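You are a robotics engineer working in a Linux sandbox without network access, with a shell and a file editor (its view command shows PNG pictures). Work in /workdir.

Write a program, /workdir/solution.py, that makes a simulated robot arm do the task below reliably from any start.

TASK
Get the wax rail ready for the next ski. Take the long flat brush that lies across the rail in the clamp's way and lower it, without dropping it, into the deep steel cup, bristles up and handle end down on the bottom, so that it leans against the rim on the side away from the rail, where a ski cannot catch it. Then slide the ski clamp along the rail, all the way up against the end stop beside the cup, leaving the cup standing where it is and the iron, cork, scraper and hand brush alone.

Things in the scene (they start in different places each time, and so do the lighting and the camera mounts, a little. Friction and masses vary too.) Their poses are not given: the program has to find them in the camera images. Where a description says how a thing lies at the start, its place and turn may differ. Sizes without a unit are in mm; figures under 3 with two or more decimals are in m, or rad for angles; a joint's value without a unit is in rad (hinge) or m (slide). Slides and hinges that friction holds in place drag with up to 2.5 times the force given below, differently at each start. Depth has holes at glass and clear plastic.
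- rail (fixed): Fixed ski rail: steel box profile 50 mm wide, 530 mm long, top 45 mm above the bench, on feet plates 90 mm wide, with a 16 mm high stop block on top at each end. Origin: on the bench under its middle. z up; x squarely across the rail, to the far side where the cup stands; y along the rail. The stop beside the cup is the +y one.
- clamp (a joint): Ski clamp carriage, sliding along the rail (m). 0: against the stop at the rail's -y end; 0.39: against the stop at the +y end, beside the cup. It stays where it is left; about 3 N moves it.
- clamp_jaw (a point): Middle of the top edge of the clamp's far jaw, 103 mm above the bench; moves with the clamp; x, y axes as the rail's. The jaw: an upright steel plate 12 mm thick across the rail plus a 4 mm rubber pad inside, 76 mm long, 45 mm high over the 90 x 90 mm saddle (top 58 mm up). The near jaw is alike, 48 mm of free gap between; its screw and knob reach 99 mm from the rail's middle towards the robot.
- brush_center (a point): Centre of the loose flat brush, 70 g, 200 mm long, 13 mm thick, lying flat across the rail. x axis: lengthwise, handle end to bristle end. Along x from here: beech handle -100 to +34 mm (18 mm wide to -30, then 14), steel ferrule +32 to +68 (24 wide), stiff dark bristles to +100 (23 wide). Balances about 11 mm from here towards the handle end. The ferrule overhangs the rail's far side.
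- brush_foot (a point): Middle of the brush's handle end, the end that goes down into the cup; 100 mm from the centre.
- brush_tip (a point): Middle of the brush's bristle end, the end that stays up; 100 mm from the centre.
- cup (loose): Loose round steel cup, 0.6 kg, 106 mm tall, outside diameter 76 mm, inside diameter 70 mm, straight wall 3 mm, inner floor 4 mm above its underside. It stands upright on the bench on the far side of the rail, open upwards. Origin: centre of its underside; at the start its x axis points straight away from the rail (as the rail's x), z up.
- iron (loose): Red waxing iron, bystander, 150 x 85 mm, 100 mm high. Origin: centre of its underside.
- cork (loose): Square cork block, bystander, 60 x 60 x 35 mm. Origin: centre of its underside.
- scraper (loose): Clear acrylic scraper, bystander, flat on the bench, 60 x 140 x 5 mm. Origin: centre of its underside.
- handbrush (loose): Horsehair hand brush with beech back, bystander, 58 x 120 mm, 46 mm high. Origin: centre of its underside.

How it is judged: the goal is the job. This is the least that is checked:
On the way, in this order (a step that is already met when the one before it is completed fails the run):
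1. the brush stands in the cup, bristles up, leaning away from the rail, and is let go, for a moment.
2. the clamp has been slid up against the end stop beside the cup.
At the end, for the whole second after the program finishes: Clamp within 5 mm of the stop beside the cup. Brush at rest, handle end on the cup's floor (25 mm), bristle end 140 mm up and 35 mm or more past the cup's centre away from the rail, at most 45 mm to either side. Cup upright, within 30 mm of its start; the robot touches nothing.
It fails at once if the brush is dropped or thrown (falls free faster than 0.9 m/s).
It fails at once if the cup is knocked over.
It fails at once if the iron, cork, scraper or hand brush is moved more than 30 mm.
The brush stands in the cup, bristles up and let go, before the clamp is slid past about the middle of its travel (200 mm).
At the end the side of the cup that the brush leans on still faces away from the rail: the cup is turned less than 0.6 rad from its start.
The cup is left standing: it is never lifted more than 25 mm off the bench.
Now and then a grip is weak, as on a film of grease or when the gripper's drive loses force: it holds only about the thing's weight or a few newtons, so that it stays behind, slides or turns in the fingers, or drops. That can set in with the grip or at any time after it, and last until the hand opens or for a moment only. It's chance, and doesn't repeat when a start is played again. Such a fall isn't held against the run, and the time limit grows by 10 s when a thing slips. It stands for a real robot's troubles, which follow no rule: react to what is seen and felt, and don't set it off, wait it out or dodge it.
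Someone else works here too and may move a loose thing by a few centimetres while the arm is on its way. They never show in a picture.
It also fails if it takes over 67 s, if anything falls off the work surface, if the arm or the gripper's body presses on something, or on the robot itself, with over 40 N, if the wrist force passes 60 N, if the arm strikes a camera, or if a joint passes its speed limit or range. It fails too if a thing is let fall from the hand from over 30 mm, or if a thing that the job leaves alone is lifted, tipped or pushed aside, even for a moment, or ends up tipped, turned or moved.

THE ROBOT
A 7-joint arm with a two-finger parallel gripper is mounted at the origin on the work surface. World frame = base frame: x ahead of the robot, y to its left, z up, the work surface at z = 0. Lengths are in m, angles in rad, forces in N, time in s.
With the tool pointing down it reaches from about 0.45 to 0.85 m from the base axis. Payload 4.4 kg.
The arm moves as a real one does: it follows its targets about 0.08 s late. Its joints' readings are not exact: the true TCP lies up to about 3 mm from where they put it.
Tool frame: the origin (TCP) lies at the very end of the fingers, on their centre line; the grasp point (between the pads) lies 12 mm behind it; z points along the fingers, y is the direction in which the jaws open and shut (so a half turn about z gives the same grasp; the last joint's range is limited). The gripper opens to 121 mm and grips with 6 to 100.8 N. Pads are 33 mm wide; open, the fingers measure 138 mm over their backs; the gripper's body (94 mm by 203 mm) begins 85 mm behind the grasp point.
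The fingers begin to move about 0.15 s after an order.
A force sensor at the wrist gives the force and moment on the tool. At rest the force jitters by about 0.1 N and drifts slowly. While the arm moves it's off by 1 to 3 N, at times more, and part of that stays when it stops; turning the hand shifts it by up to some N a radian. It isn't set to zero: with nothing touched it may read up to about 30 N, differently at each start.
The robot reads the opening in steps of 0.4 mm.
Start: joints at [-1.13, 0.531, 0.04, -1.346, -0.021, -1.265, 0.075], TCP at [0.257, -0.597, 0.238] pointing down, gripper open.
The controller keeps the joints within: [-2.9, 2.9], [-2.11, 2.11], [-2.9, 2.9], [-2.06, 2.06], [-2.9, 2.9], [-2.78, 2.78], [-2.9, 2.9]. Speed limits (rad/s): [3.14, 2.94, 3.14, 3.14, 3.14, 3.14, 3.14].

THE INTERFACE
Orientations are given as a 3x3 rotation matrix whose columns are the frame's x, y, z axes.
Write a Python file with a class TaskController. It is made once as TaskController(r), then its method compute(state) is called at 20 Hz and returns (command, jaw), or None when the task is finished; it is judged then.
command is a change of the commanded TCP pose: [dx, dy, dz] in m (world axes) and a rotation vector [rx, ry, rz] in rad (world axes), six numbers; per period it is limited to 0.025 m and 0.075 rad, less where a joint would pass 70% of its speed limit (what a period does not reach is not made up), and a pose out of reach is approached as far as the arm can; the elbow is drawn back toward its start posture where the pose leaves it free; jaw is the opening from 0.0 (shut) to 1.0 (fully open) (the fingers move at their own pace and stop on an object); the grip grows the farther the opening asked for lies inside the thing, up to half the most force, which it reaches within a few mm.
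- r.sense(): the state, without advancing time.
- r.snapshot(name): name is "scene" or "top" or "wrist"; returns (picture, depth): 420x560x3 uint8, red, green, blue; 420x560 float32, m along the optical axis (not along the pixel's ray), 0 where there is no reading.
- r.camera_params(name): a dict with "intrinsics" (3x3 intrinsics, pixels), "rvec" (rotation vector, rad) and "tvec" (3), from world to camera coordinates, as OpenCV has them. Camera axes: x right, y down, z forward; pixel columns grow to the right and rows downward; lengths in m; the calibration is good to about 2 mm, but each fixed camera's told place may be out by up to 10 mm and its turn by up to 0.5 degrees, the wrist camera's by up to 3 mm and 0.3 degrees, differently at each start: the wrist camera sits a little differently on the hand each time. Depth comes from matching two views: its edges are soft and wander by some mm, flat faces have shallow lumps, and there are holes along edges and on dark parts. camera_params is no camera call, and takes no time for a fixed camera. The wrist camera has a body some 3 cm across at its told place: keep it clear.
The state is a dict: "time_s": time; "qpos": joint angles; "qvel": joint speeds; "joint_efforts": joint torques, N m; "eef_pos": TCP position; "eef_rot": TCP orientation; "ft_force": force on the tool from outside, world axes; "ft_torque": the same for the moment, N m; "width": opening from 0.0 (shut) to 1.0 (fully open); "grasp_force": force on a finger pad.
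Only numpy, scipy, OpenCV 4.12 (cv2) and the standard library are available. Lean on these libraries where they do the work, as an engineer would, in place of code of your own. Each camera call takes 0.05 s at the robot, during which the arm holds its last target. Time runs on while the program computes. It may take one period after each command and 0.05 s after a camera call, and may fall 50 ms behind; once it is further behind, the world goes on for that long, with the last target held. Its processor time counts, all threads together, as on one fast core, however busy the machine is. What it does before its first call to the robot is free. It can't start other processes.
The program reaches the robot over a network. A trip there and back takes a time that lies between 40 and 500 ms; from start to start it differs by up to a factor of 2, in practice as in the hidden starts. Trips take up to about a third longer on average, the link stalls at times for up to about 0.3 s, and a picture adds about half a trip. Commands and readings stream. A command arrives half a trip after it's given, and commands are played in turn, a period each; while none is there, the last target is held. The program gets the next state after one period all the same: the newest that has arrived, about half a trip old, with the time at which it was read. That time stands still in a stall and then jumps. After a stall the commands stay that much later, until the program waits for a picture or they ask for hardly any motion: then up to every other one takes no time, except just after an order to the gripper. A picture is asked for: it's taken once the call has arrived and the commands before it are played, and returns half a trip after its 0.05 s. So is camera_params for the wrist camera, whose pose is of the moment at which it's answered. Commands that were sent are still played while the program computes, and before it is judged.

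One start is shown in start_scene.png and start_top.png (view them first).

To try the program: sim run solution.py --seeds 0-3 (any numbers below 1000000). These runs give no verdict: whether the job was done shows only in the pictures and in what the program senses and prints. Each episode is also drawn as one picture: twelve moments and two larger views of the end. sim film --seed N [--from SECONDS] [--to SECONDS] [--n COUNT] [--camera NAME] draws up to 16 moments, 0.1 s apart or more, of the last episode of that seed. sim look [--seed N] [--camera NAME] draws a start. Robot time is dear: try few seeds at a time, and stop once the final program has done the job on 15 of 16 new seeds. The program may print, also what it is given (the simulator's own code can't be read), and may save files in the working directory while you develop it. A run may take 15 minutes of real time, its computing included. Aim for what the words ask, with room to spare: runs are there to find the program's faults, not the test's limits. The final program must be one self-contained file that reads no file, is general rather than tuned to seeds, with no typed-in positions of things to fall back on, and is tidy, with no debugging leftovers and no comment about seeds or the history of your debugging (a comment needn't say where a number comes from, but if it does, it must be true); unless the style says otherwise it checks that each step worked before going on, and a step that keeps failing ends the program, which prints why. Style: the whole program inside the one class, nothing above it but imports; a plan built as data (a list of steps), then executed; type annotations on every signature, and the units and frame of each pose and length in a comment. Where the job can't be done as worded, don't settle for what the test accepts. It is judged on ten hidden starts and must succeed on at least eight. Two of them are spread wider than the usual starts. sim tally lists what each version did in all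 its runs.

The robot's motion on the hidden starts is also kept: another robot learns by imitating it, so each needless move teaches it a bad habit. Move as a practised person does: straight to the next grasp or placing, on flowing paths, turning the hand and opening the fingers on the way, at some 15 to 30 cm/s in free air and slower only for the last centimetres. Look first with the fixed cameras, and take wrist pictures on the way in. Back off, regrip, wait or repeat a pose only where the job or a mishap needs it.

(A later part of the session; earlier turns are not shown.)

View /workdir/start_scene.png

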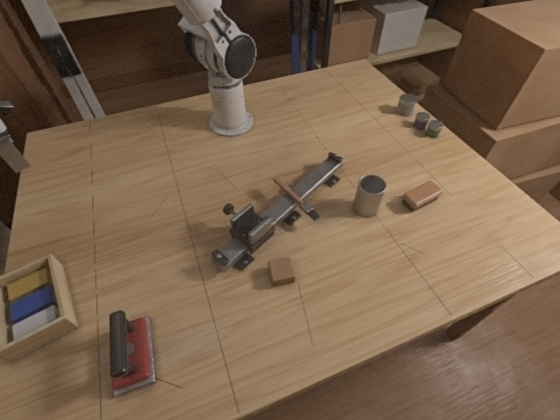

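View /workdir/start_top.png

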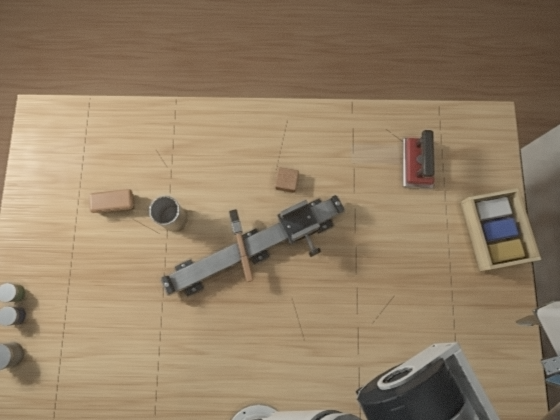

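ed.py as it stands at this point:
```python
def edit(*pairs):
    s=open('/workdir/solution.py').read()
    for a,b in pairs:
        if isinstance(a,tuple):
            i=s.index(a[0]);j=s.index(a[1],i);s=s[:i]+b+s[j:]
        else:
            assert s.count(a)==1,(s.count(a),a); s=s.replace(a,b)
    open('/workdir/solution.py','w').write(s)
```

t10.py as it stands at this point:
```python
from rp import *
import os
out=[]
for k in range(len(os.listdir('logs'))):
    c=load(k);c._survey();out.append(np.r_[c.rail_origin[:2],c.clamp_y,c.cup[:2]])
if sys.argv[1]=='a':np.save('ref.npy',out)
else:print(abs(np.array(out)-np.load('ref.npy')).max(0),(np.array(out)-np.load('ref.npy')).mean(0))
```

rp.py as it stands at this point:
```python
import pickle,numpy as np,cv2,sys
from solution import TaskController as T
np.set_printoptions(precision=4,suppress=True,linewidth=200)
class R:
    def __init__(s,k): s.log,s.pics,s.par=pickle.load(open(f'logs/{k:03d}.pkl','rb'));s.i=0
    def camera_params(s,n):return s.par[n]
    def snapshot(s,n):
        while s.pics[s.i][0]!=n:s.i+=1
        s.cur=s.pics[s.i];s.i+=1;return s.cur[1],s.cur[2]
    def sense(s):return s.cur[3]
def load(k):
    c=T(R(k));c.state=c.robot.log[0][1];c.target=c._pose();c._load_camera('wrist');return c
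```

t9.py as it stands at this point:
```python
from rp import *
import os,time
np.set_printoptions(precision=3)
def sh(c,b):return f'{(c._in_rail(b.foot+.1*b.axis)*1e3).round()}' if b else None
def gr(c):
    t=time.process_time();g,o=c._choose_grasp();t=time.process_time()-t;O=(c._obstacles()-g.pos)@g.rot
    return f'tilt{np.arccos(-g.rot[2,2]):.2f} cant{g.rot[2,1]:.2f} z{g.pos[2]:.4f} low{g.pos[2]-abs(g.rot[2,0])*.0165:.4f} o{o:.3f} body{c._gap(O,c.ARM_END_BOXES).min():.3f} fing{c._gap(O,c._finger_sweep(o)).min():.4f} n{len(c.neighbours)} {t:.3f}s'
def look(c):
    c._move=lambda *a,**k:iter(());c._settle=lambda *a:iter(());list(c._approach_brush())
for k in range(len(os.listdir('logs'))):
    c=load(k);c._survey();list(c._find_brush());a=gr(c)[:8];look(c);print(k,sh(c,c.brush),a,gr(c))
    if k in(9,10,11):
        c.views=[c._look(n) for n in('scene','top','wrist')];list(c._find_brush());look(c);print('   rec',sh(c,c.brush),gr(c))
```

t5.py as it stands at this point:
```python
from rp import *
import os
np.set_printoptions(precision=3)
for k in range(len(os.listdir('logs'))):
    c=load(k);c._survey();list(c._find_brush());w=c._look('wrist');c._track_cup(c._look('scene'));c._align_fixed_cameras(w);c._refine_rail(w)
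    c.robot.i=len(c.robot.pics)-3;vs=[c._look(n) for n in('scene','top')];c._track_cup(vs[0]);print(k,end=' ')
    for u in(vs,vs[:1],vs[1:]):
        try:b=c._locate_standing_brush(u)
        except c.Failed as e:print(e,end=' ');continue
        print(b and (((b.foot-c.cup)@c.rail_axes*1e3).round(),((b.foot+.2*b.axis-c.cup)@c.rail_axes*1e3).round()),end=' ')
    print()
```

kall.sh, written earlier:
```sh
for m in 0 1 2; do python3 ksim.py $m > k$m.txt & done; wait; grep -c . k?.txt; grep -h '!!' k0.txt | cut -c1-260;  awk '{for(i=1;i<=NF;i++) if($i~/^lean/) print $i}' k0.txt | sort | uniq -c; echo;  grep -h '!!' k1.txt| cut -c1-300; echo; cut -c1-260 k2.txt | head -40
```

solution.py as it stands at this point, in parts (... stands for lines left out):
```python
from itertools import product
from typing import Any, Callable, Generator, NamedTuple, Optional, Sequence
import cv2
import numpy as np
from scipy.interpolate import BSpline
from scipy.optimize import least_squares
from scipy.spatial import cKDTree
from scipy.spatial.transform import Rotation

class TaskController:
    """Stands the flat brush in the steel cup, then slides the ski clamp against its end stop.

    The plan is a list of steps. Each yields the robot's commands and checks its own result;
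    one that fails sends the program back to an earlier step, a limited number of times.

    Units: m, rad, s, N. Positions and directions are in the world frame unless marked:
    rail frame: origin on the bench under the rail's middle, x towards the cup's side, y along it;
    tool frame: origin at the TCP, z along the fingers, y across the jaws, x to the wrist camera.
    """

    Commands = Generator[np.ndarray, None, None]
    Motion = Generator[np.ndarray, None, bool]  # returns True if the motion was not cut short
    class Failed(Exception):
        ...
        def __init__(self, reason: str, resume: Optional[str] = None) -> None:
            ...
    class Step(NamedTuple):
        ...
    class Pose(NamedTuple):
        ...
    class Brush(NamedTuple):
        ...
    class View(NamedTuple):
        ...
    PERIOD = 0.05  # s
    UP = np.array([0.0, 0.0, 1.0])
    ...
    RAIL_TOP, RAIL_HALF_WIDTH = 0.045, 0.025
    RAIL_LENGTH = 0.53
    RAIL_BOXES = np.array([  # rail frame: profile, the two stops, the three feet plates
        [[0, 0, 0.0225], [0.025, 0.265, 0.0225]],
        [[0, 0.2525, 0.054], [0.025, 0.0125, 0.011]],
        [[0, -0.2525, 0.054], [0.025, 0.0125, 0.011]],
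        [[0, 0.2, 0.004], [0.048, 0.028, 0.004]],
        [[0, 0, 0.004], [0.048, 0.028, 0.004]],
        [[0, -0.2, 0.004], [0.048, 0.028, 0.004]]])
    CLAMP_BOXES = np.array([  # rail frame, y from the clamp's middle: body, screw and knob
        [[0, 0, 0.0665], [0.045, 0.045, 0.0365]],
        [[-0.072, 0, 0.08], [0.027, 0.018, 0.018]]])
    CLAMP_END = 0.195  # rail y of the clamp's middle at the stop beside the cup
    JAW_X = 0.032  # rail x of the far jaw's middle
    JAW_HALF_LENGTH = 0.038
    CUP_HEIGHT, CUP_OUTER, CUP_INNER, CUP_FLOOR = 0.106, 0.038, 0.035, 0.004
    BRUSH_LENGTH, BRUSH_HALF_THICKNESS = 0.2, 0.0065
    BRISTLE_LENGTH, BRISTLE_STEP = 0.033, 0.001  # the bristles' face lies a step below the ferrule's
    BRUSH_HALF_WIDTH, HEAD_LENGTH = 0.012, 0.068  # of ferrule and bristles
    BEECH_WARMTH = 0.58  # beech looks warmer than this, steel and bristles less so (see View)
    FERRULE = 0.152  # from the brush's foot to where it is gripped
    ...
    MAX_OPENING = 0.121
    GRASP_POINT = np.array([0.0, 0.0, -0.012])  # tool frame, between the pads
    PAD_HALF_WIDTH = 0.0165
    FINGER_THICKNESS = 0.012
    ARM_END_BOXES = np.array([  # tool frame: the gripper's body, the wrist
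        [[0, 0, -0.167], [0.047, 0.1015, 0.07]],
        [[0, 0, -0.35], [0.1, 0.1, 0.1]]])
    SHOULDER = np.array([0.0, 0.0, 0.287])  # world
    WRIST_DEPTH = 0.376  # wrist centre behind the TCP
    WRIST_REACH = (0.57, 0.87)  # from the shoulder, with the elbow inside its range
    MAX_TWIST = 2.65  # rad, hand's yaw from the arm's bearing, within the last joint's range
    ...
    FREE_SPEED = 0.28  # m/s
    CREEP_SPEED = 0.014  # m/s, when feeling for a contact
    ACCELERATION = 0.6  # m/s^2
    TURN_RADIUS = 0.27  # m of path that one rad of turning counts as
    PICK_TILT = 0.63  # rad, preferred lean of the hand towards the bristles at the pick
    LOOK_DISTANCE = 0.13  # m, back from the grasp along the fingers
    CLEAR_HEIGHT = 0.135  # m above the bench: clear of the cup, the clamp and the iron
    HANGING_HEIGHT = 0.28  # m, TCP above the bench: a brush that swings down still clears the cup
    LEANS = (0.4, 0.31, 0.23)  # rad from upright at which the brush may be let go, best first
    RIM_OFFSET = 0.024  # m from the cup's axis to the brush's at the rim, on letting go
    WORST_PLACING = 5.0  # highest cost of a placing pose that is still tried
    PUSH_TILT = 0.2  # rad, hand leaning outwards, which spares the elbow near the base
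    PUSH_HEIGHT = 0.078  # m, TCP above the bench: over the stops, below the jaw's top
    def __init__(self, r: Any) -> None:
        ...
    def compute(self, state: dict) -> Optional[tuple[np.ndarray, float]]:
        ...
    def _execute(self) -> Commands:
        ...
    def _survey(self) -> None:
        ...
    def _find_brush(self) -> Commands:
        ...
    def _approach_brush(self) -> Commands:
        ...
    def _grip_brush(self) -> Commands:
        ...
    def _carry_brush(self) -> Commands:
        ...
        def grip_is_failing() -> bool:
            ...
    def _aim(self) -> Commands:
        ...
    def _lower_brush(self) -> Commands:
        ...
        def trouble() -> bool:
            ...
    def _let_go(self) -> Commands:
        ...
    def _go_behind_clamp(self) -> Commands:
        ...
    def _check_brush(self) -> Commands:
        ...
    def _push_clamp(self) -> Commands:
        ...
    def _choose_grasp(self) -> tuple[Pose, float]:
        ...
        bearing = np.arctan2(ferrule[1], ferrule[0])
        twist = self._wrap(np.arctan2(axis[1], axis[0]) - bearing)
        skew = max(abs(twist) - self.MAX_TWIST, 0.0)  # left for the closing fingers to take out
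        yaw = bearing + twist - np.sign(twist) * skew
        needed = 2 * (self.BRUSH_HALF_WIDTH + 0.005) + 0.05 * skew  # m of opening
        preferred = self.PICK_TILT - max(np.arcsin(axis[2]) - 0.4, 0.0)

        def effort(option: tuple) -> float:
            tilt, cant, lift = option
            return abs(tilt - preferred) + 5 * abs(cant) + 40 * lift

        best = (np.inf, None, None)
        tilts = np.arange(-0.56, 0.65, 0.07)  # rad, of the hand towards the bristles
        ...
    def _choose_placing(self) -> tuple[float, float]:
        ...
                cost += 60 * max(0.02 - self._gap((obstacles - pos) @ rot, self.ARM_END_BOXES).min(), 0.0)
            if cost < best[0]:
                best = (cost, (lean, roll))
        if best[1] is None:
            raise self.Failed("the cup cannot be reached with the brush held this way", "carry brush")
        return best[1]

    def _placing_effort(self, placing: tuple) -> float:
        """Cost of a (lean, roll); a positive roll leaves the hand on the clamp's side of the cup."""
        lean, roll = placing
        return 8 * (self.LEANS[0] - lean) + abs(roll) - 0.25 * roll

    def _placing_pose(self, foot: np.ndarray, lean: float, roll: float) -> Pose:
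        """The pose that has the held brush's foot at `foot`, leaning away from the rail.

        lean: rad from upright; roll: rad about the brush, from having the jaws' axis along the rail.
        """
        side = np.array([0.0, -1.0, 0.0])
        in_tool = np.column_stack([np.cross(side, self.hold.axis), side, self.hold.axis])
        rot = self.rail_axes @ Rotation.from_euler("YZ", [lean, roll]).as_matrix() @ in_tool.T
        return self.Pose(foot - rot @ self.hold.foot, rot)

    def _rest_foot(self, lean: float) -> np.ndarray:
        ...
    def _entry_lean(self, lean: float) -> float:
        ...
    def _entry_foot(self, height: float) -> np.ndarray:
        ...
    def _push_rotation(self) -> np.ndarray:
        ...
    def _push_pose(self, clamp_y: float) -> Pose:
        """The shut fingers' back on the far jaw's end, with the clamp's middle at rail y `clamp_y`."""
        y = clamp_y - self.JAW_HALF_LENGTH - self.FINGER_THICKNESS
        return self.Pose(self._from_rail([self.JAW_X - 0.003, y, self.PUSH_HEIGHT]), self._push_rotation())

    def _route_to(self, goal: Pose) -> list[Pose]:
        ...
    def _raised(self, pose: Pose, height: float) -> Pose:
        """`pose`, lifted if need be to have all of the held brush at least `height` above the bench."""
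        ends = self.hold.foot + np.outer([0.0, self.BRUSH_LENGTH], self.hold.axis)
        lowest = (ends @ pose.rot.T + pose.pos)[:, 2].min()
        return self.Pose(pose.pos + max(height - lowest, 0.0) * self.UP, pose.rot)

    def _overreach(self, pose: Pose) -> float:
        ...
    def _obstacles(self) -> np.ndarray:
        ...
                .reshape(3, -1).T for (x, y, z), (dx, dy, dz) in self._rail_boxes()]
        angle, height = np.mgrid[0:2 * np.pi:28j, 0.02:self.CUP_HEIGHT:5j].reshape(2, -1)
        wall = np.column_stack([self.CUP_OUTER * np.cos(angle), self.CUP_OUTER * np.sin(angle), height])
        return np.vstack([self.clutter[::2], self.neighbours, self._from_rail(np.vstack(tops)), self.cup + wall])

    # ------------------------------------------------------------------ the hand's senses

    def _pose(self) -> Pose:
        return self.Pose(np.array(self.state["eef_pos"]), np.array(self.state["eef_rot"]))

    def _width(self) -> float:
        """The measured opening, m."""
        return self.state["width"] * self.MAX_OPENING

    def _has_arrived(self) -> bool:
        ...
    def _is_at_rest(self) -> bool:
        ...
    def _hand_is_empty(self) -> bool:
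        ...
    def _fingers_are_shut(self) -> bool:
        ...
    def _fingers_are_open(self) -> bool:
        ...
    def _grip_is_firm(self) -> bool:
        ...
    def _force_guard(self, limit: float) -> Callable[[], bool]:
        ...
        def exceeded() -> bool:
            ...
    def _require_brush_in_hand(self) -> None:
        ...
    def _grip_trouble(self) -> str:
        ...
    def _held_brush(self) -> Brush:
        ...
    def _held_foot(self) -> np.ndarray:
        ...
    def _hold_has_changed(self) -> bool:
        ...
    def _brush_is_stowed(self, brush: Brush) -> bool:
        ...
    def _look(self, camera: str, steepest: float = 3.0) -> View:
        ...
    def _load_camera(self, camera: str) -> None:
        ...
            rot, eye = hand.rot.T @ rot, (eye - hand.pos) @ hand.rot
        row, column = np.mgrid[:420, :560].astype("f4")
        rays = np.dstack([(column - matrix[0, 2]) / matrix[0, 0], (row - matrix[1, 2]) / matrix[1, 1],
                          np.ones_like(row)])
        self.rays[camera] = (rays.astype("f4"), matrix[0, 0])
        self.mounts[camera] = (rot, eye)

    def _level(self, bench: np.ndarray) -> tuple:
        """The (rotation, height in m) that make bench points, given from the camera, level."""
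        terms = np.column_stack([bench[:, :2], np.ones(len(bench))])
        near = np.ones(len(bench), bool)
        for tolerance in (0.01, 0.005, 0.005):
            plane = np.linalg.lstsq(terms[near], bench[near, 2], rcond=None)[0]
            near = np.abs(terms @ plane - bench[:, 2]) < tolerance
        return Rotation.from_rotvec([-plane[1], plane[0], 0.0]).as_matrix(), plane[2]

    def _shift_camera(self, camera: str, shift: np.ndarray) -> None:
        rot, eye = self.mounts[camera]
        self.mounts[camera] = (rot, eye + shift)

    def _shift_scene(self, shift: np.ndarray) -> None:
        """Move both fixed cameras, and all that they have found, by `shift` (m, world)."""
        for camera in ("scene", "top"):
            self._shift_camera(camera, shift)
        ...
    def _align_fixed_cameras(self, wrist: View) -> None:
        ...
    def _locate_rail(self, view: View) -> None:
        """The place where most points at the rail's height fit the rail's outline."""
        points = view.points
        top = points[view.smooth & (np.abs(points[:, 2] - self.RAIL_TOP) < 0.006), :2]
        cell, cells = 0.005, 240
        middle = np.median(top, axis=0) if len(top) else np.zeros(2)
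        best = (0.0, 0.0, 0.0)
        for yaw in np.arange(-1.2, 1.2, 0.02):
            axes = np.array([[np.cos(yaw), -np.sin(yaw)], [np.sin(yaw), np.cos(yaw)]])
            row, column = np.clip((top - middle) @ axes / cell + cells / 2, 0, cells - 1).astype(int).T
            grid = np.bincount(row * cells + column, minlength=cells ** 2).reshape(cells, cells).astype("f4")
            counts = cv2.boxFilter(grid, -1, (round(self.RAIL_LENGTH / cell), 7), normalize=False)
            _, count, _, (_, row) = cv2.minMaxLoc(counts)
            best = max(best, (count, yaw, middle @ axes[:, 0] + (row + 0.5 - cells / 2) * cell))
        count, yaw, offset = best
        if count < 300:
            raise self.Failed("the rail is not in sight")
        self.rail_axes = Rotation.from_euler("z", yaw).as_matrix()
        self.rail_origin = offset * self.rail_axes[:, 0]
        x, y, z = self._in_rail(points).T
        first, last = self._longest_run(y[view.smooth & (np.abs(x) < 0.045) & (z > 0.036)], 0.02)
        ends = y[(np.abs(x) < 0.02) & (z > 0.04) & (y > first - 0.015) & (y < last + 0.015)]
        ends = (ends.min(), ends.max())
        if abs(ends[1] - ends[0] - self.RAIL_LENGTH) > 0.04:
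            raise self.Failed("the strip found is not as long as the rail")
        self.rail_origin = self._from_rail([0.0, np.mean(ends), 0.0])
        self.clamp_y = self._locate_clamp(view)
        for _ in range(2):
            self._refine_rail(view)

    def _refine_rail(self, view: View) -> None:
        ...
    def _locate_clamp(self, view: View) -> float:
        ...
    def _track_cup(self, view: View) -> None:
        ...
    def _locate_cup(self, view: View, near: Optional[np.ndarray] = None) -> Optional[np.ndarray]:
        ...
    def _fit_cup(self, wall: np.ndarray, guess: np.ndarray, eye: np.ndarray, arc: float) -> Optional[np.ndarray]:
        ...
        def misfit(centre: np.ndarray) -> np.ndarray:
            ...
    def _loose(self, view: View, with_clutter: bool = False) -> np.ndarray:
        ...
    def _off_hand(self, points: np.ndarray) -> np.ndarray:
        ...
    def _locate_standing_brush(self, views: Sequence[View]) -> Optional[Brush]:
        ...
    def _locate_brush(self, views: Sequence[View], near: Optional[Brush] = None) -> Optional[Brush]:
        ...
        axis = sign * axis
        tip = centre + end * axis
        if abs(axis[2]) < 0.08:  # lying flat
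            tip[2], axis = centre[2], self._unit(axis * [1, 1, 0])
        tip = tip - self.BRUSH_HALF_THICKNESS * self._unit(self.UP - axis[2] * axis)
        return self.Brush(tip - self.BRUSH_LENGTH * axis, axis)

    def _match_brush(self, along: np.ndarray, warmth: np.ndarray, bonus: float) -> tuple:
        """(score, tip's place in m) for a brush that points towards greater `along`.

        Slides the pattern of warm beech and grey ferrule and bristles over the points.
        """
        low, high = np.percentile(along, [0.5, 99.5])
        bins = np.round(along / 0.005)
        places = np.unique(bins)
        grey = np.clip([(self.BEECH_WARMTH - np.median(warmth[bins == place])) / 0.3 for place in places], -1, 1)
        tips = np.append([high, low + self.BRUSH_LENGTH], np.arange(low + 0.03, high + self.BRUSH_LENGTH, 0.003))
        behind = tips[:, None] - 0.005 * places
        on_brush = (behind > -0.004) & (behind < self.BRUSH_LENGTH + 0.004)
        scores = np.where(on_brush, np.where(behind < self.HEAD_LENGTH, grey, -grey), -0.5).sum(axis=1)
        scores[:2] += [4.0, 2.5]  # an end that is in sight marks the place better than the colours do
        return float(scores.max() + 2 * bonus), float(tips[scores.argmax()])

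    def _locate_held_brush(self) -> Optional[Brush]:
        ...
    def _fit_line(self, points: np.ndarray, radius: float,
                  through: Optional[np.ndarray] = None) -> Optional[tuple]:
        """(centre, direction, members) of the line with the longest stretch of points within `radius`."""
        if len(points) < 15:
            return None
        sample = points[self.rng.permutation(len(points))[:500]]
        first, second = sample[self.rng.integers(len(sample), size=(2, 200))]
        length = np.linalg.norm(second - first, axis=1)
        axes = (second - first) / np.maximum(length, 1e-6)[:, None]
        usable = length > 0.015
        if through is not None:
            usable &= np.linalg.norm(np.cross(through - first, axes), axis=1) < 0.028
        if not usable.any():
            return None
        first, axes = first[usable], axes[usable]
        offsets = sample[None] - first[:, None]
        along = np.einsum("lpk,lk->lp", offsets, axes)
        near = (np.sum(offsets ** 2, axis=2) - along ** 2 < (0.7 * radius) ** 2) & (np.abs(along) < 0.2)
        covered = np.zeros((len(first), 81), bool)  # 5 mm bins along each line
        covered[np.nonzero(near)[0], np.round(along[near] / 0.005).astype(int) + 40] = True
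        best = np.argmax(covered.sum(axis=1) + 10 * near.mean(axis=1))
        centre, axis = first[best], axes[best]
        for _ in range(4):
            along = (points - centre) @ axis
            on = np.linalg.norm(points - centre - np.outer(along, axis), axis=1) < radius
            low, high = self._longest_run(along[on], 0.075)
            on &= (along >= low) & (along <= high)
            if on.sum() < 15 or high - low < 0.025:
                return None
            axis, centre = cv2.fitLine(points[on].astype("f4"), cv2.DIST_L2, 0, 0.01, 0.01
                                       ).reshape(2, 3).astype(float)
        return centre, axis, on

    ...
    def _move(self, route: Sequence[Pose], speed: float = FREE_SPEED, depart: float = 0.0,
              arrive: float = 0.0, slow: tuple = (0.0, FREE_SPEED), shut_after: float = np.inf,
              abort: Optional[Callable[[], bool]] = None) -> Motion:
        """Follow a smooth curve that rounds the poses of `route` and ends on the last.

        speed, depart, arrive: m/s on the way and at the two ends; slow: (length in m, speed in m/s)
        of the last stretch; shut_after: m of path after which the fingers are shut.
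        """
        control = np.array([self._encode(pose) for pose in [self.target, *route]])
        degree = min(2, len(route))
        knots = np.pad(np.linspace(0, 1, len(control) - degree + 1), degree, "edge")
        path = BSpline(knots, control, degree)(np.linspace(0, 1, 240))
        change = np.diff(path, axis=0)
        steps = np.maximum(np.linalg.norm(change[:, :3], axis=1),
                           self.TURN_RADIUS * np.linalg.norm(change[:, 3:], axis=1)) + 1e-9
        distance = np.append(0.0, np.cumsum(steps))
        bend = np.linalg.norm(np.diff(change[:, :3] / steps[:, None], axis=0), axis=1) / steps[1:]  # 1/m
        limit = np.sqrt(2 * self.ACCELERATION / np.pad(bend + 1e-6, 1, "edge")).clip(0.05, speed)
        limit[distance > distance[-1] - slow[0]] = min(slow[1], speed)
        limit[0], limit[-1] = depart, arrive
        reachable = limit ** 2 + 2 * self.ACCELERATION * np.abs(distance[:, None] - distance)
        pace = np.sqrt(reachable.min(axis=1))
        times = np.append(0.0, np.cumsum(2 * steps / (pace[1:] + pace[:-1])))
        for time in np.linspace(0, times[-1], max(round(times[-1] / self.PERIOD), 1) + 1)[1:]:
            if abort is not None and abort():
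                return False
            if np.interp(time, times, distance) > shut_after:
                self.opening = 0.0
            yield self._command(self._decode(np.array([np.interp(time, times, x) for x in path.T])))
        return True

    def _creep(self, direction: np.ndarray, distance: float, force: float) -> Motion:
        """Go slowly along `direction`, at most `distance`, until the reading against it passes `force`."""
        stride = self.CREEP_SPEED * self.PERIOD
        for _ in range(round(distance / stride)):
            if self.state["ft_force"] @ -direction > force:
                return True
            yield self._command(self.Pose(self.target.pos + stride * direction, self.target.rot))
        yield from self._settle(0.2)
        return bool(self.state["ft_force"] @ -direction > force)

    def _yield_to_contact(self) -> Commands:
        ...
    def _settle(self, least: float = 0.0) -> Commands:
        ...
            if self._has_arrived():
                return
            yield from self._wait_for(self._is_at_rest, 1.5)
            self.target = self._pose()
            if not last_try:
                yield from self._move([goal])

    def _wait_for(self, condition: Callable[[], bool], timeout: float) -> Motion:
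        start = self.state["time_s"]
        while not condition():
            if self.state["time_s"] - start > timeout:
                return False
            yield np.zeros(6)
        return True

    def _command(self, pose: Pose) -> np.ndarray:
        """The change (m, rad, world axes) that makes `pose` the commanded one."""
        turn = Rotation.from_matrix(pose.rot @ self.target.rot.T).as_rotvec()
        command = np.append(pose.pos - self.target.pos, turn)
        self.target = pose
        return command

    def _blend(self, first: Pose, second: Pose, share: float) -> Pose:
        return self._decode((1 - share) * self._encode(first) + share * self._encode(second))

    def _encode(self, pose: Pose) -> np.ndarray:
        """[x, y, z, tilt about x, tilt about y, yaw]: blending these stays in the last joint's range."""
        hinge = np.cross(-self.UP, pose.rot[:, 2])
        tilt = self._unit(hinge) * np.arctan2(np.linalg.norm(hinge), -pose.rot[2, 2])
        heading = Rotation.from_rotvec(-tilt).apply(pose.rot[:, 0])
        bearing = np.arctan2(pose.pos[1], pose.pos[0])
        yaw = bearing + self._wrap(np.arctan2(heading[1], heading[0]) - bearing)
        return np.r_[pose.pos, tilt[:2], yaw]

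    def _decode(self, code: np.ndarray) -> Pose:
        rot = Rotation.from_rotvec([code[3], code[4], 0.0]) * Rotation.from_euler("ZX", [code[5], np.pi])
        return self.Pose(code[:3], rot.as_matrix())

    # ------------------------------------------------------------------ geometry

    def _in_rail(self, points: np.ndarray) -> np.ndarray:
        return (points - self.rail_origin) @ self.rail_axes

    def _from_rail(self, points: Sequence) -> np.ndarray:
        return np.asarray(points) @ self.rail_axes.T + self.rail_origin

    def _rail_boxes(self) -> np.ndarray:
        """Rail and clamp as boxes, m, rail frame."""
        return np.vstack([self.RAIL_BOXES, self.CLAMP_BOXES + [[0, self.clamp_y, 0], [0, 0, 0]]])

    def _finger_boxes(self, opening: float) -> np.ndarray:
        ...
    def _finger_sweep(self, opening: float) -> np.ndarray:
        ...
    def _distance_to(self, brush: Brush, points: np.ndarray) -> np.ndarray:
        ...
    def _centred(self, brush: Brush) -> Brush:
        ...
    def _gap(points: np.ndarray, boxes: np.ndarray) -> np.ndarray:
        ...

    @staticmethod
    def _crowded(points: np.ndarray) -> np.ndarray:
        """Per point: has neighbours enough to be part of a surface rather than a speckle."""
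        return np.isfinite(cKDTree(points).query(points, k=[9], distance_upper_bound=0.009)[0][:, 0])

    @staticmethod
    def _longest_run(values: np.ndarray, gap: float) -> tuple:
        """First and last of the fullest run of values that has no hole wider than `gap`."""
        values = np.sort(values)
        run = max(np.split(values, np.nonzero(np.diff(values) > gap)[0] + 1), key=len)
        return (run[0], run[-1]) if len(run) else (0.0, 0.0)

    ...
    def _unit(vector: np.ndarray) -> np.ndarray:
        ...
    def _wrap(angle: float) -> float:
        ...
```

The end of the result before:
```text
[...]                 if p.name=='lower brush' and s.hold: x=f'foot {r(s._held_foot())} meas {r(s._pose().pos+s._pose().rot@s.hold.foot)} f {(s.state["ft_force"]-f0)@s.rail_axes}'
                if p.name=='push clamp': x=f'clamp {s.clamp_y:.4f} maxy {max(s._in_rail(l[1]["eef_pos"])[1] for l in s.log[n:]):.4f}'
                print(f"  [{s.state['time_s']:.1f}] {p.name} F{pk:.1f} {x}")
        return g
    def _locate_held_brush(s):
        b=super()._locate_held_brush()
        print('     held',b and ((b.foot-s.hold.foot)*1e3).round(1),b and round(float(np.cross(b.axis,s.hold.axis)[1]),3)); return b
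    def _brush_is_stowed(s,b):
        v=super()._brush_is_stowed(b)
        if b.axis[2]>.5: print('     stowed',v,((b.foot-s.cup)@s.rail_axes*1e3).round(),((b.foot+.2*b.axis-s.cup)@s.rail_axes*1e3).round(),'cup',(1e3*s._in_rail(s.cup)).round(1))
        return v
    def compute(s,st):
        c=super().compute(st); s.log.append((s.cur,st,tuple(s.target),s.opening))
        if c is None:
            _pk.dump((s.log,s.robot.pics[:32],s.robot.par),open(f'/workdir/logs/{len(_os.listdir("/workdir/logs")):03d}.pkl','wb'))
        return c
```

```bash
cd /workdir && export OMP_NUM_THREADS=1 OPENBLAS_NUM_THREADS=1 && python3 - <<'E'
from ed import edit
edit((("        first, last = self._longest_run(y[view.smooth & (np.abs(x) < 0.045)","        if abs(ends[1] - ends[0]"),
"""        strip = (np.abs(x) < 0.02) & (z > 0.04)
        runs = [self._longest_run(y[strip], gap) for gap in (0.04, 0.025, 0.015)]  # a thing may stand near an end
        ends = min(runs, key=lambda run: abs(run[1] - run[0] - self.RAIL_LENGTH))
"""))
E
python3 t10.py b
cat > t12.py <<'E'
from rp import *
import os
for k in range(17,len(os.listdir('logs'))):
    c=load(k);c._survey();list(c._find_brush());b0=c.brush;w=c._look('wrist');s=c._look('scene');u0=c._locate_cup(s,c.cup);cup=c.cup if u0 is None else u0;ref=c._locate_brush([w],b0)
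    r=[]
    for d in([.04,0,0],[-.04,0,0],[0,.045,0],[0,-.045,0]):
        b=c._locate_brush([w],b0._replace(foot=b0.foot+d));u=c._locate_cup(s,cup+d)
        r.append((None if b is None else round(1e3*np.linalg.norm(b.foot-ref.foot),1),None if u is None else round(1e3*np.linalg.norm(u-cup),1)))
    names=[p[0] for p in c.robot.pics]
    s2=c._look('scene');u2=c._locate_cup(s2,cup)
    print(k,u0 is not None,u2 is not None,[(a and float(a),b and float(b)) for a,b in r])
E
python3 t12.py
```

```text
[0. 0. 0. 0. 0.] [0. 0. 0. 0. 0.]
17 True True [(np.float64(0.0), np.float64(0.0)), (np.float64(0.0), np.float64(0.0)), (np.float64(0.0), np.float64(0.0)), (np.float64(0.0), np.float64(0.0))]
18 True True [(np.float64(0.0), np.float64(0.0)), (np.float64(0.0), np.float64(0.0)), (np.float64(0.0), np.float64(0.0)), (np.float64(0.0), 0.1)]
19 True True [(np.float64(0.0), np.float64(0.0)), (np.float64(0.0), np.float64(0.0)), (np.float64(0.0), np.float64(0.0)), (np.float64(0.0), np.float64(0.0))]
20 False True [(np.float64(0.0), None), (np.float64(0.0), None), (np.float64(0.0), None), (np.float64(0.0), None)]
21 True True [(np.float64(0.0), np.float64(0.0)), (np.float64(0.0), np.float64(0.0)), (np.float64(0.0), np.float64(0.0)), (np.float64(0.0), np.float64(0.0))]
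22 True True [(np.float64(0.0), np.float64(0.0)), (np.float64(0.0), np.float64(0.0)), (np.float64(0.0), np.float64(0.0)), (np.float64(0.0), np.float64(0.0))]
23 True True [(np.float64(0.0), np.float64(0.0)), (np.float64(0.0), np.float64(0.0)), (np.float64(0.0), 0.1), (np.float64(0.0), np.float64(0.0))]
24 True True [(np.float64(0.0), np.float64(0.0)), (np.float64(0.0), np.float64(0.0)), (np.float64(0.0), np.float64(0.0)), (np.float64(0.0), np.float64(0.0))]
25 True True [(np.float64(0.0), np.float64(0.0)), (np.float64(0.0), np.float64(0.0)), (np.float64(0.0), np.float64(0.0)), (np.float64(0.0), np.float64(0.0))]
26 True True [(np.float64(0.0), np.float64(0.0)), (np.float64(0.0), np.float64(0.0)), (np.float64(0.0), np.float64(0.0)), (np.float64(0.0), np.float64(0.0))]
27 True True [(np.float64(0.0), np.float64(0.0)), (np.float64(0.0), np.float64(0.0)), (np.float64(0.0), np.float64(0.0)), (np.float64(0.0), np.float64(0.0))]
28 True True [(np.float64(0.0), np.float64(0.0)), (np.float64(0.0), np.float64(0.0)), (np.float64(0.0), np.float64(0.0)), (np.float64(0.0), np.float64(0.0))]
29 True True [(np.float64(0.0), np.float64(0.0)), (np.float64(0.0), np.float64(0.0)), (np.float64(0.0), np.float64(0.0)), (np.float64(0.0), np.float64(0.0))]
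```

```bash
cd /workdir && export OMP_NUM_THREADS=1 OPENBLAS_NUM_THREADS=1 && python3 - <<'E'
from ed import edit
edit(
("def effort(option: tuple) -> float:","def effort(option: tuple[float, float, float]) -> float:"),
("def _placing_effort(self, placing: tuple) -> float:\n        \"\"\"Cost of a (lean, roll);","def _placing_effort(self, placing: tuple[float, float]) -> float:\n        \"\"\"Cost of a (lean, roll) in rad;"),
("def _level(self, bench: np.ndarray) -> tuple:","def _level(self, bench: np.ndarray) -> tuple[np.ndarray, float]:"),
("bonus: float) -> tuple:","bonus: float) -> tuple[float, float]:"),
("-> Optional[tuple]:\n        \"\"\"(centre, direction, members) of the line with the longest stretch of points within `radius`.\"\"\"",
 "-> Optional[tuple[np.ndarray, np.ndarray, np.ndarray]]:\n        \"\"\"(centre, direction, members) of the line with the longest stretch of points within `radius`.\n\n        Lengths in m, in the points' frame; `through`: a point that the line must pass close to.\n        \"\"\""),
("slow: tuple = (0.0, FREE_SPEED), shut_after: float = np.inf,\n              abort","slow: tuple[float, float] = (0.0, FREE_SPEED),\n              shut_after: float = np.inf, abort"),
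("gap: float) -> tuple:","gap: float) -> tuple[float, float]:"),
("    def _shift_camera(self, camera: str, shift: np.ndarray) -> None:\n","    def _shift_camera(self, camera: str, shift: np.ndarray) -> None:\n        \"\"\"Correct a fixed camera's place by `shift` (m, world).\"\"\"\n"),
("    def _in_rail(self, points: np.ndarray) -> np.ndarray:\n","    def _in_rail(self, points: np.ndarray) -> np.ndarray:\n        \"\"\"Points (m) from the world into the rail frame.\"\"\"\n"),
("    def _from_rail(self, points: Sequence) -> np.ndarray:\n","    def _from_rail(self, points: Sequence) -> np.ndarray:\n        \"\"\"Points (m) from the rail frame into the world.\"\"\"\n"),
("    def _blend(self, first: Pose, second: Pose, share: float) -> Pose:\n","    def _blend(self, first: Pose, second: Pose, share: float) -> Pose:\n        \"\"\"The pose (world) that lies `share` of the way from `first` to `second`.\"\"\"\n"),
("    def _decode(self, code: np.ndarray) -> Pose:\n","    def _decode(self, code: np.ndarray) -> Pose:\n        \"\"\"The pose (world) for six numbers as _encode gives them.\"\"\"\n"),
("\"\"\"[x, y, z, tilt about x, tilt about y, yaw]: blending these stays in the last joint's range.\"\"\"","\"\"\"[x, y, z, tilt about x, tilt about y, yaw] (m, rad, world); blends keep the last joint in range.\"\"\""),
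("timeout: float) -> Motion:\n","timeout: float) -> Motion:\n        \"\"\"Hold still until `condition` is met, for at most `timeout` s.\"\"\"\n"),
("    def _pose(self) -> Pose:\n","    def _pose(self) -> Pose:\n        \"\"\"The measured TCP pose; m, world.\"\"\"\n"),
("\"\"\"Go slowly along `direction`, at most `distance`, until the reading against it passes `force`.\"\"\"","\"\"\"Creep along `direction` (world), at most `distance` m, until the reading against it passes `force` N.\"\"\""),
("\"\"\"`pose`, lifted if need be to have all of the held brush at least `height` above the bench.\"\"\"","\"\"\"`pose` (world), lifted if need be to have all of the held brush `height` m above the bench.\"\"\""),
("\"\"\"The pose that has the held brush's foot at `foot`, leaning away from the rail.","\"\"\"The pose that has the held brush's foot at `foot` (m, world), leaning away from the rail."),
("\"\"\"The shut fingers' back on the far jaw's end, with the clamp's middle at rail y `clamp_y`.\"\"\"","\"\"\"The pose (world) with the shut fingers on the far jaw's end, the clamp at rail y `clamp_y` m.\"\"\""),
("    Units: m, rad, s, N. Positions and directions are in the world frame unless marked:","    Units: m, rad, s, N throughout. Positions and directions are in the world frame unless marked:"),
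)
E
awk 'length>115' solution.py; python3 t9.py; python3 t5.py; bash kall.sh
```

```text
        rim = self._unit(tip * [1, 1, 0]) * (self.CUP_INNER - self.BRUSH_HALF_THICKNESS) + self.CUP_HEIGHT * self.UP
0 [13. 15. 51.] tilt0.28 tilt0.28 cant0.00 z0.0394 low0.0349 o0.060 body0.012 fing0.0180 n45 0.004s
1 [12. 38. 51.] tilt0.28 tilt0.28 cant0.00 z0.0393 low0.0348 o0.060 body0.012 fing0.0225 n318 0.007s
2 [17. -5. 51.] tilt0.63 tilt0.63 cant0.00 z0.0411 low0.0314 o0.060 body0.041 fing0.0176 n365 0.001s
3 [ 18. -21.  51.] tilt0.42 tilt0.42 cant0.00 z0.0399 low0.0332 o0.060 body0.010 fing0.0187 n348 0.003s
4 [14. 35. 51.] tilt0.49 tilt0.42 cant0.00 z0.0404 low0.0337 o0.060 body0.013 fing0.0120 n30 0.002s
5 [13. 11. 51.] tilt0.63 tilt0.63 cant0.00 z0.0412 low0.0314 o0.060 body0.031 fing0.0112 n0 0.001s
6 [11. 37. 51.] tilt0.28 tilt0.28 cant0.00 z0.0393 low0.0347 o0.060 body0.012 fing0.0171 n169 0.004s
7 [13.  9. 51.] tilt0.63 tilt0.63 cant0.00 z0.0412 low0.0314 o0.060 body0.016 fing0.0126 n5 0.001s
8 [ 9. -7. 50.] tilt0.63 tilt0.63 cant0.00 z0.0408 low0.0311 o0.060 body0.019 fing0.0146 n166 0.001s
9 [10. 27. 50.] tilt0.63 tilt0.63 cant0.00 z0.0405 low0.0307 o0.060 body0.016 fing0.0153 n518 0.001s
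   rec [126.  -4.  16.] tilt0.28 cant0.00 z0.0076 low0.0030 o0.060 body0.017 fing0.0157 n134 0.004s
10 [ 20. -16.  51.] tilt0.49 tilt0.49 cant0.00 z0.0407 low0.0329 o0.060 body0.010 fing0.0127 n0 0.002s
   rec [164.   0.   6.] tilt0.42 cant0.00 z0.0097 low0.0030 o0.060 body0.030 fing0.0560 n169 0.003s
11 [19. -9. 51.] tilt0.21 tilt0.28 cant0.00 z0.0394 low0.0348 o0.060 body0.011 fing0.0089 n304 0.004s
   rec [153.  78.   6.] tilt0.28 cant0.00 z0.0076 low0.0030 o0.047 body0.007 fing0.0047 n0 0.059s
12 [20. 21. 51.] tilt0.42 tilt0.42 cant0.00 z0.0402 low0.0335 o0.060 body0.012 fing0.0161 n476 0.003s
13 [14. 34. 51.] tilt0.28 tilt0.28 cant0.00 z0.0393 low0.0348 o0.060 body0.012 fing0.0238 n339 0.005s
14 [12. 24. 51.] tilt0.56 tilt0.56 cant0.00 z0.0410 low0.0322 o0.060 body0.010 fing0.0163 n503 0.001s
15 [14. 34. 51.] tilt0.28 tilt0.28 cant0.00 z0.0393 low0.0348 o0.060 body0.012 fing0.0239 n339 0.004s
16 [ 8. 38. 51.] tilt0.28 tilt0.28 cant0.00 z0.0396 low0.0350 o0.060 body0.012 fing0.0074 n0 0.004s
17 [18. -6. 51.] tilt0.35 tilt0.28 cant0.00 z0.0392 low0.0346 o0.060 body0.014 fing0.0226 n478 0.007s
18 [20. 12. 51.] tilt0.35 tilt0.35 cant0.00 z0.0393 low0.0337 o0.060 body0.014 fing0.0131 n378 0.006s
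19 [21. 38. 51.] tilt0.63 tilt0.63 cant0.00 z0.0412 low0.0315 o0.060 body0.017 fing0.0160 n0 0.002s
20 [ 11. -11.  51.] tilt0.63 tilt0.63 cant0.00 z0.0413 low0.0316 o0.060 body0.016 fing0.0144 n392 0.003s
21 [12. 47. 51.] tilt0.63 tilt0.63 cant0.00 z0.0414 low0.0317 o0.060 body0.015 fing0.0120 n4 0.001s
22 [14. 37. 51.] tilt0.35 tilt0.35 cant0.00 z0.0397 low0.0340 o0.060 body0.012 fing0.0174 n12 0.006s
23 [ 18. -21.  51.] tilt0.56 tilt0.56 cant0.00 z0.0406 low0.0318 o0.060 body0.042 fing0.0168 n14 0.003s
24 [13. 23. 51.] tilt0.28 tilt0.28 cant0.00 z0.0398 low0.0352 o0.060 body0.011 fing0.0234 n0 0.007s
25 [12. 34. 50.] tilt0.28 tilt0.28 cant0.00 z0.0389 low0.0344 o0.060 body0.011 fing0.0236 n16 0.008s
26 [17. -8. 50.] tilt0.42 tilt0.42 cant0.00 z0.0455 low0.0387 o0.060 body0.042 fing0.0087 n376 0.012s
27 [12. 47. 51.] tilt0.28 tilt0.28 cant0.00 z0.0392 low0.0347 o0.060 body0.012 fing0.0214 n250 0.008s
28 [17.  1. 51.] tilt0.35 tilt0.42 cant0.00 z0.0486 low0.0419 o0.060 body0.011 fing0.0069 n259 0.016s
29 [18.  2. 50.] tilt0.35 tilt0.42 cant0.00 z0.0485 low0.0417 o0.060 body0.011 fing0.0064 n248 0.018s
0 (array([-19.,  -1.,  -2.]), array([ 62.,   3., 181.])) (array([-20.,   1.,   3.]), array([ 65.,  -3., 184.])) (array([-16.,  -2.,  -6.]), array([ 57.,   6., 179.])) 
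1 (array([-28.,   0.,   1.]), array([ 66.,  -0., 177.])) (array([-25.,   1.,   1.]), array([ 66.,  -3., 180.])) (array([-31.,   0.,   1.]), array([ 68.,  -0., 175.])) 
2 (array([-26.,   0.,   2.]), array([ 67.,  -0., 179.])) (array([-24.,   2.,   5.]), array([ 68.,  -5., 183.])) (array([-23.,  -1.,  -5.]), array([ 61.,   1., 176.])) 
3 (array([-26.,   2.,  -1.]), array([ 65.,  -5., 177.])) (array([-28.,   1.,   4.]), array([ 69.,  -2., 179.])) (array([-18.,   1.,  -8.]), array([ 58.,  -3., 177.])) 
4 (array([-24.,   1.,  -2.]), array([ 63.,  -3., 178.])) (array([-25.,   0.,   1.]), array([ 66.,  -1., 179.])) (array([-18.,   1.,  -7.]), array([ 58.,  -4., 178.])) 
5 (array([-30.,   3.,   3.]), array([ 68.,  -8., 176.])) (array([-29.,   4.,  -2.]), array([ 65.,  -9., 174.])) (array([-32.,   3.,   7.]), array([ 72.,  -8., 177.])) 
6 (array([-24.,   1.,  -3.]), array([ 63.,  -3., 177.])) (array([-24.,   2.,   0.]), array([ 65.,  -5., 179.])) (array([-23.,   1.,  -4.]), array([ 62.,  -3., 177.])) 
7 (array([-30.,   2.,  -2.]), array([ 65.,  -4., 174.])) (array([-34.,   4.,  -5.]), array([ 64.,  -7., 170.])) (array([-25.,   1.,  -1.]), array([ 64.,  -3., 178.])) 
8 (array([-26.,  -1.,   2.]), array([ 67.,   3., 179.])) (array([-27.,  -1.,   5.]), array([ 69.,   3., 180.])) (array([-26.,  -1.,  -7.]), array([ 61.,   2., 173.])) 
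9 (array([-22.,   3.,   3.]), array([ 66.,  -7., 182.])) (array([-22.,   3.,   3.]), array([ 66.,  -7., 182.])) None 
10 (array([-24.,   3.,   1.]), array([ 65., -10., 180.])) (array([-23.,   3.,   5.]), array([ 67., -10., 183.])) (array([-22.,   4.,  -5.]), array([ 60., -11., 177.])) 
11 (array([ 62.,  17., 170.]), array([-32.,  -9.,  -5.])) (array([ 64.,  16., 176.]), array([-27.,  -7.,  -0.])) (array([ 56.,  16., 167.]), array([-28.,  -8., -13.])) 
12 (array([-23.,   1.,  -2.]), array([ 63.,  -2., 179.])) (array([-22.,   2.,   2.]), array([ 65.,  -5., 182.])) (array([-22.,   0.,  -8.]), array([ 59.,  -0., 175.])) 
13 (array([-24.,   0.,   1.]), array([ 66.,  -1., 180.])) (array([-22.,   2.,   3.]), array([ 66.,  -6., 183.])) (array([-24.,  -0.,  -0.]), array([ 65.,   1., 179.])) 
14 (array([-26.,  -2.,  -2.]), array([ 64.,   4., 176.])) (array([-26.,   2.,  -0.]), array([ 65.,  -4., 178.])) (array([-24.,  -3.,  -8.]), array([ 59.,   7., 173.])) 
15 (array([-24.,   1.,   1.]), array([ 66.,  -2., 180.])) (array([-24.,   2.,   2.]), array([ 66.,  -5., 180.])) None 
16 (array([-21.,   1.,   3.]), array([ 66.,  -4., 183.])) (array([-21.,   1.,   3.]), array([ 66.,  -4., 183.])) None 
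17 (array([-18.,   0.,  -8.]), array([ 58.,  -1., 177.])) (array([-25.,   2.,   1.]), array([ 65.,  -6., 179.])) (array([-13.,  -0., -11.]), array([ 54.,   0., 177.])) 
18 (array([-29.,   1.,   3.]), array([ 68.,  -3., 177.])) (array([-28.,   1.,   5.]), array([ 69.,  -3., 179.])) (array([-29.,   1.,  -2.]), array([ 65.,  -3., 174.])) 
19 (array([-28.,  -1.,  -1.]), array([ 65.,   2., 176.])) (array([-29.,  -0.,   4.]), array([ 70.,   1., 178.])) (array([-27.,  -1.,  -6.]), array([ 62.,   3., 174.])) 
20 (array([-30.,  -1.,  -1.]), array([ 66.,   3., 174.])) (array([-31.,   2.,  -3.]), array([ 65.,  -4., 172.])) (array([-28.,  -2.,  -0.]), array([ 66.,   5., 176.])) 
21 (array([-25.,   3.,  -2.]), array([ 63.,  -7., 177.])) (array([-25.,   3.,   3.]), array([ 67.,  -9., 180.])) (array([-21.,   2.,  -6.]), array([ 60.,  -6., 177.])) 
22 (array([-18.,  -1.,  -2.]), array([ 61.,   3., 182.])) (array([-18.,  -0.,   2.]), array([ 64.,   2., 184.])) (array([-19.,  -1.,  -7.]), array([ 58.,   4., 177.])) 
23 (array([-25.,   1.,  -3.]), array([ 63.,  -3., 177.])) (array([-26.,   2.,   0.]), array([ 65.,  -5., 178.])) (array([-24.,   1.,  -5.]), array([ 61.,  -4., 176.])) 
24 (array([-24.,   1.,  -2.]), array([ 64.,  -2., 178.])) (array([-24.,   1.,   2.]), array([ 66.,  -3., 181.])) (array([-23.,   0.,  -7.]), array([ 60.,  -1., 175.])) 
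25 (array([-26.,   1.,  -5.]), array([ 62.,  -1., 174.])) (array([-30.,   1.,  -2.]), array([ 65.,  -3., 174.])) (array([-23.,   1.,  -7.]), array([ 60.,  -2., 175.])) 
26 (array([-28.,  -1.,  -1.]), array([ 65.,   2., 175.])) (array([-28.,   1.,   1.]), array([ 67.,  -2., 177.])) (array([-23.,  -1.,  -6.]), array([ 61.,   4., 176.])) 
27 (array([-27.,   0.,   2.]), array([ 67.,  -1., 178.])) (array([-26.,   1.,   5.]), array([ 69.,  -4., 181.])) (array([-26.,  -0.,  -1.]), array([ 65.,   0., 177.])) 
28 (array([-25.,  -0.,   0.]), array([ 65.,   0., 178.])) (array([-22.,   1.,   1.]), array([ 65.,  -4., 181.])) (array([-30.,  -1.,  -2.]), array([ 65.,   3., 174.])) 
29 (array([-28.,  -2.,   1.]), array([ 67.,   4., 177.])) (array([-26.,   1.,   1.]), array([ 66.,  -1., 179.])) (array([-32.,  -4.,  -2.]), array([ 65.,   8., 172.])) 
k0.txt:0
k1.txt:0
k2.txt:0


Traceback (most recent call last):
  File "/workdir/ksim.py", line 37, in <module>
    for s in range(60):run(s,int(sys.argv[1]))
                       ~~~^^^^^^^^^^^^^^^^^^^^
  File "/workdir/ksim.py", line 21, in run
    for cmd in f():
               ~^^
  File "/workdir/solution.py", line 228, in _approach_brush
    points = wrist.points[self._loose(wrist, with_clutter=True) & (wrist.points[:, 2] > 0.015)]
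             ^^^^^^^^^^^^
AttributeError: 'NoneType' object has no attribute 'points'
Traceback (most recent call last):
  File "/workdir/ksim.py", line 37, in <module>
    for s in range(60):run(s,int(sys.argv[1]))
                       ~~~^^^^^^^^^^^^^^^^^^^^
  File "/workdir/ksim.py", line 21, in run
    for cmd in f():
               ~^^
  File "/workdir/solution.py", line 228, in _approach_brush
    points = wrist.points[self._loose(wrist, with_clutter=True) & (wrist.points[:, 2] > 0.015)]
             ^^^^^^^^^^^^
AttributeError: 'NoneType' object has no attribute 'points'
Traceback (most recent call last):
  File "/workdir/ksim.py", line 37, in <module>
    for s in range(60):run(s,int(sys.argv[1]))
                       ~~~^^^^^^^^^^^^^^^^^^^^
  File "/workdir/ksim.py", line 21, in run
    for cmd in f():
               ~^^
  File "/workdir/solution.py", line 228, in _approach_brush
    points = wrist.points[self._loose(wrist, with_clutter=True) & (wrist.points[:, 2] > 0.015)]
             ^^^^^^^^^^^^
AttributeError: 'NoneType' object has no attribute 'points'
```

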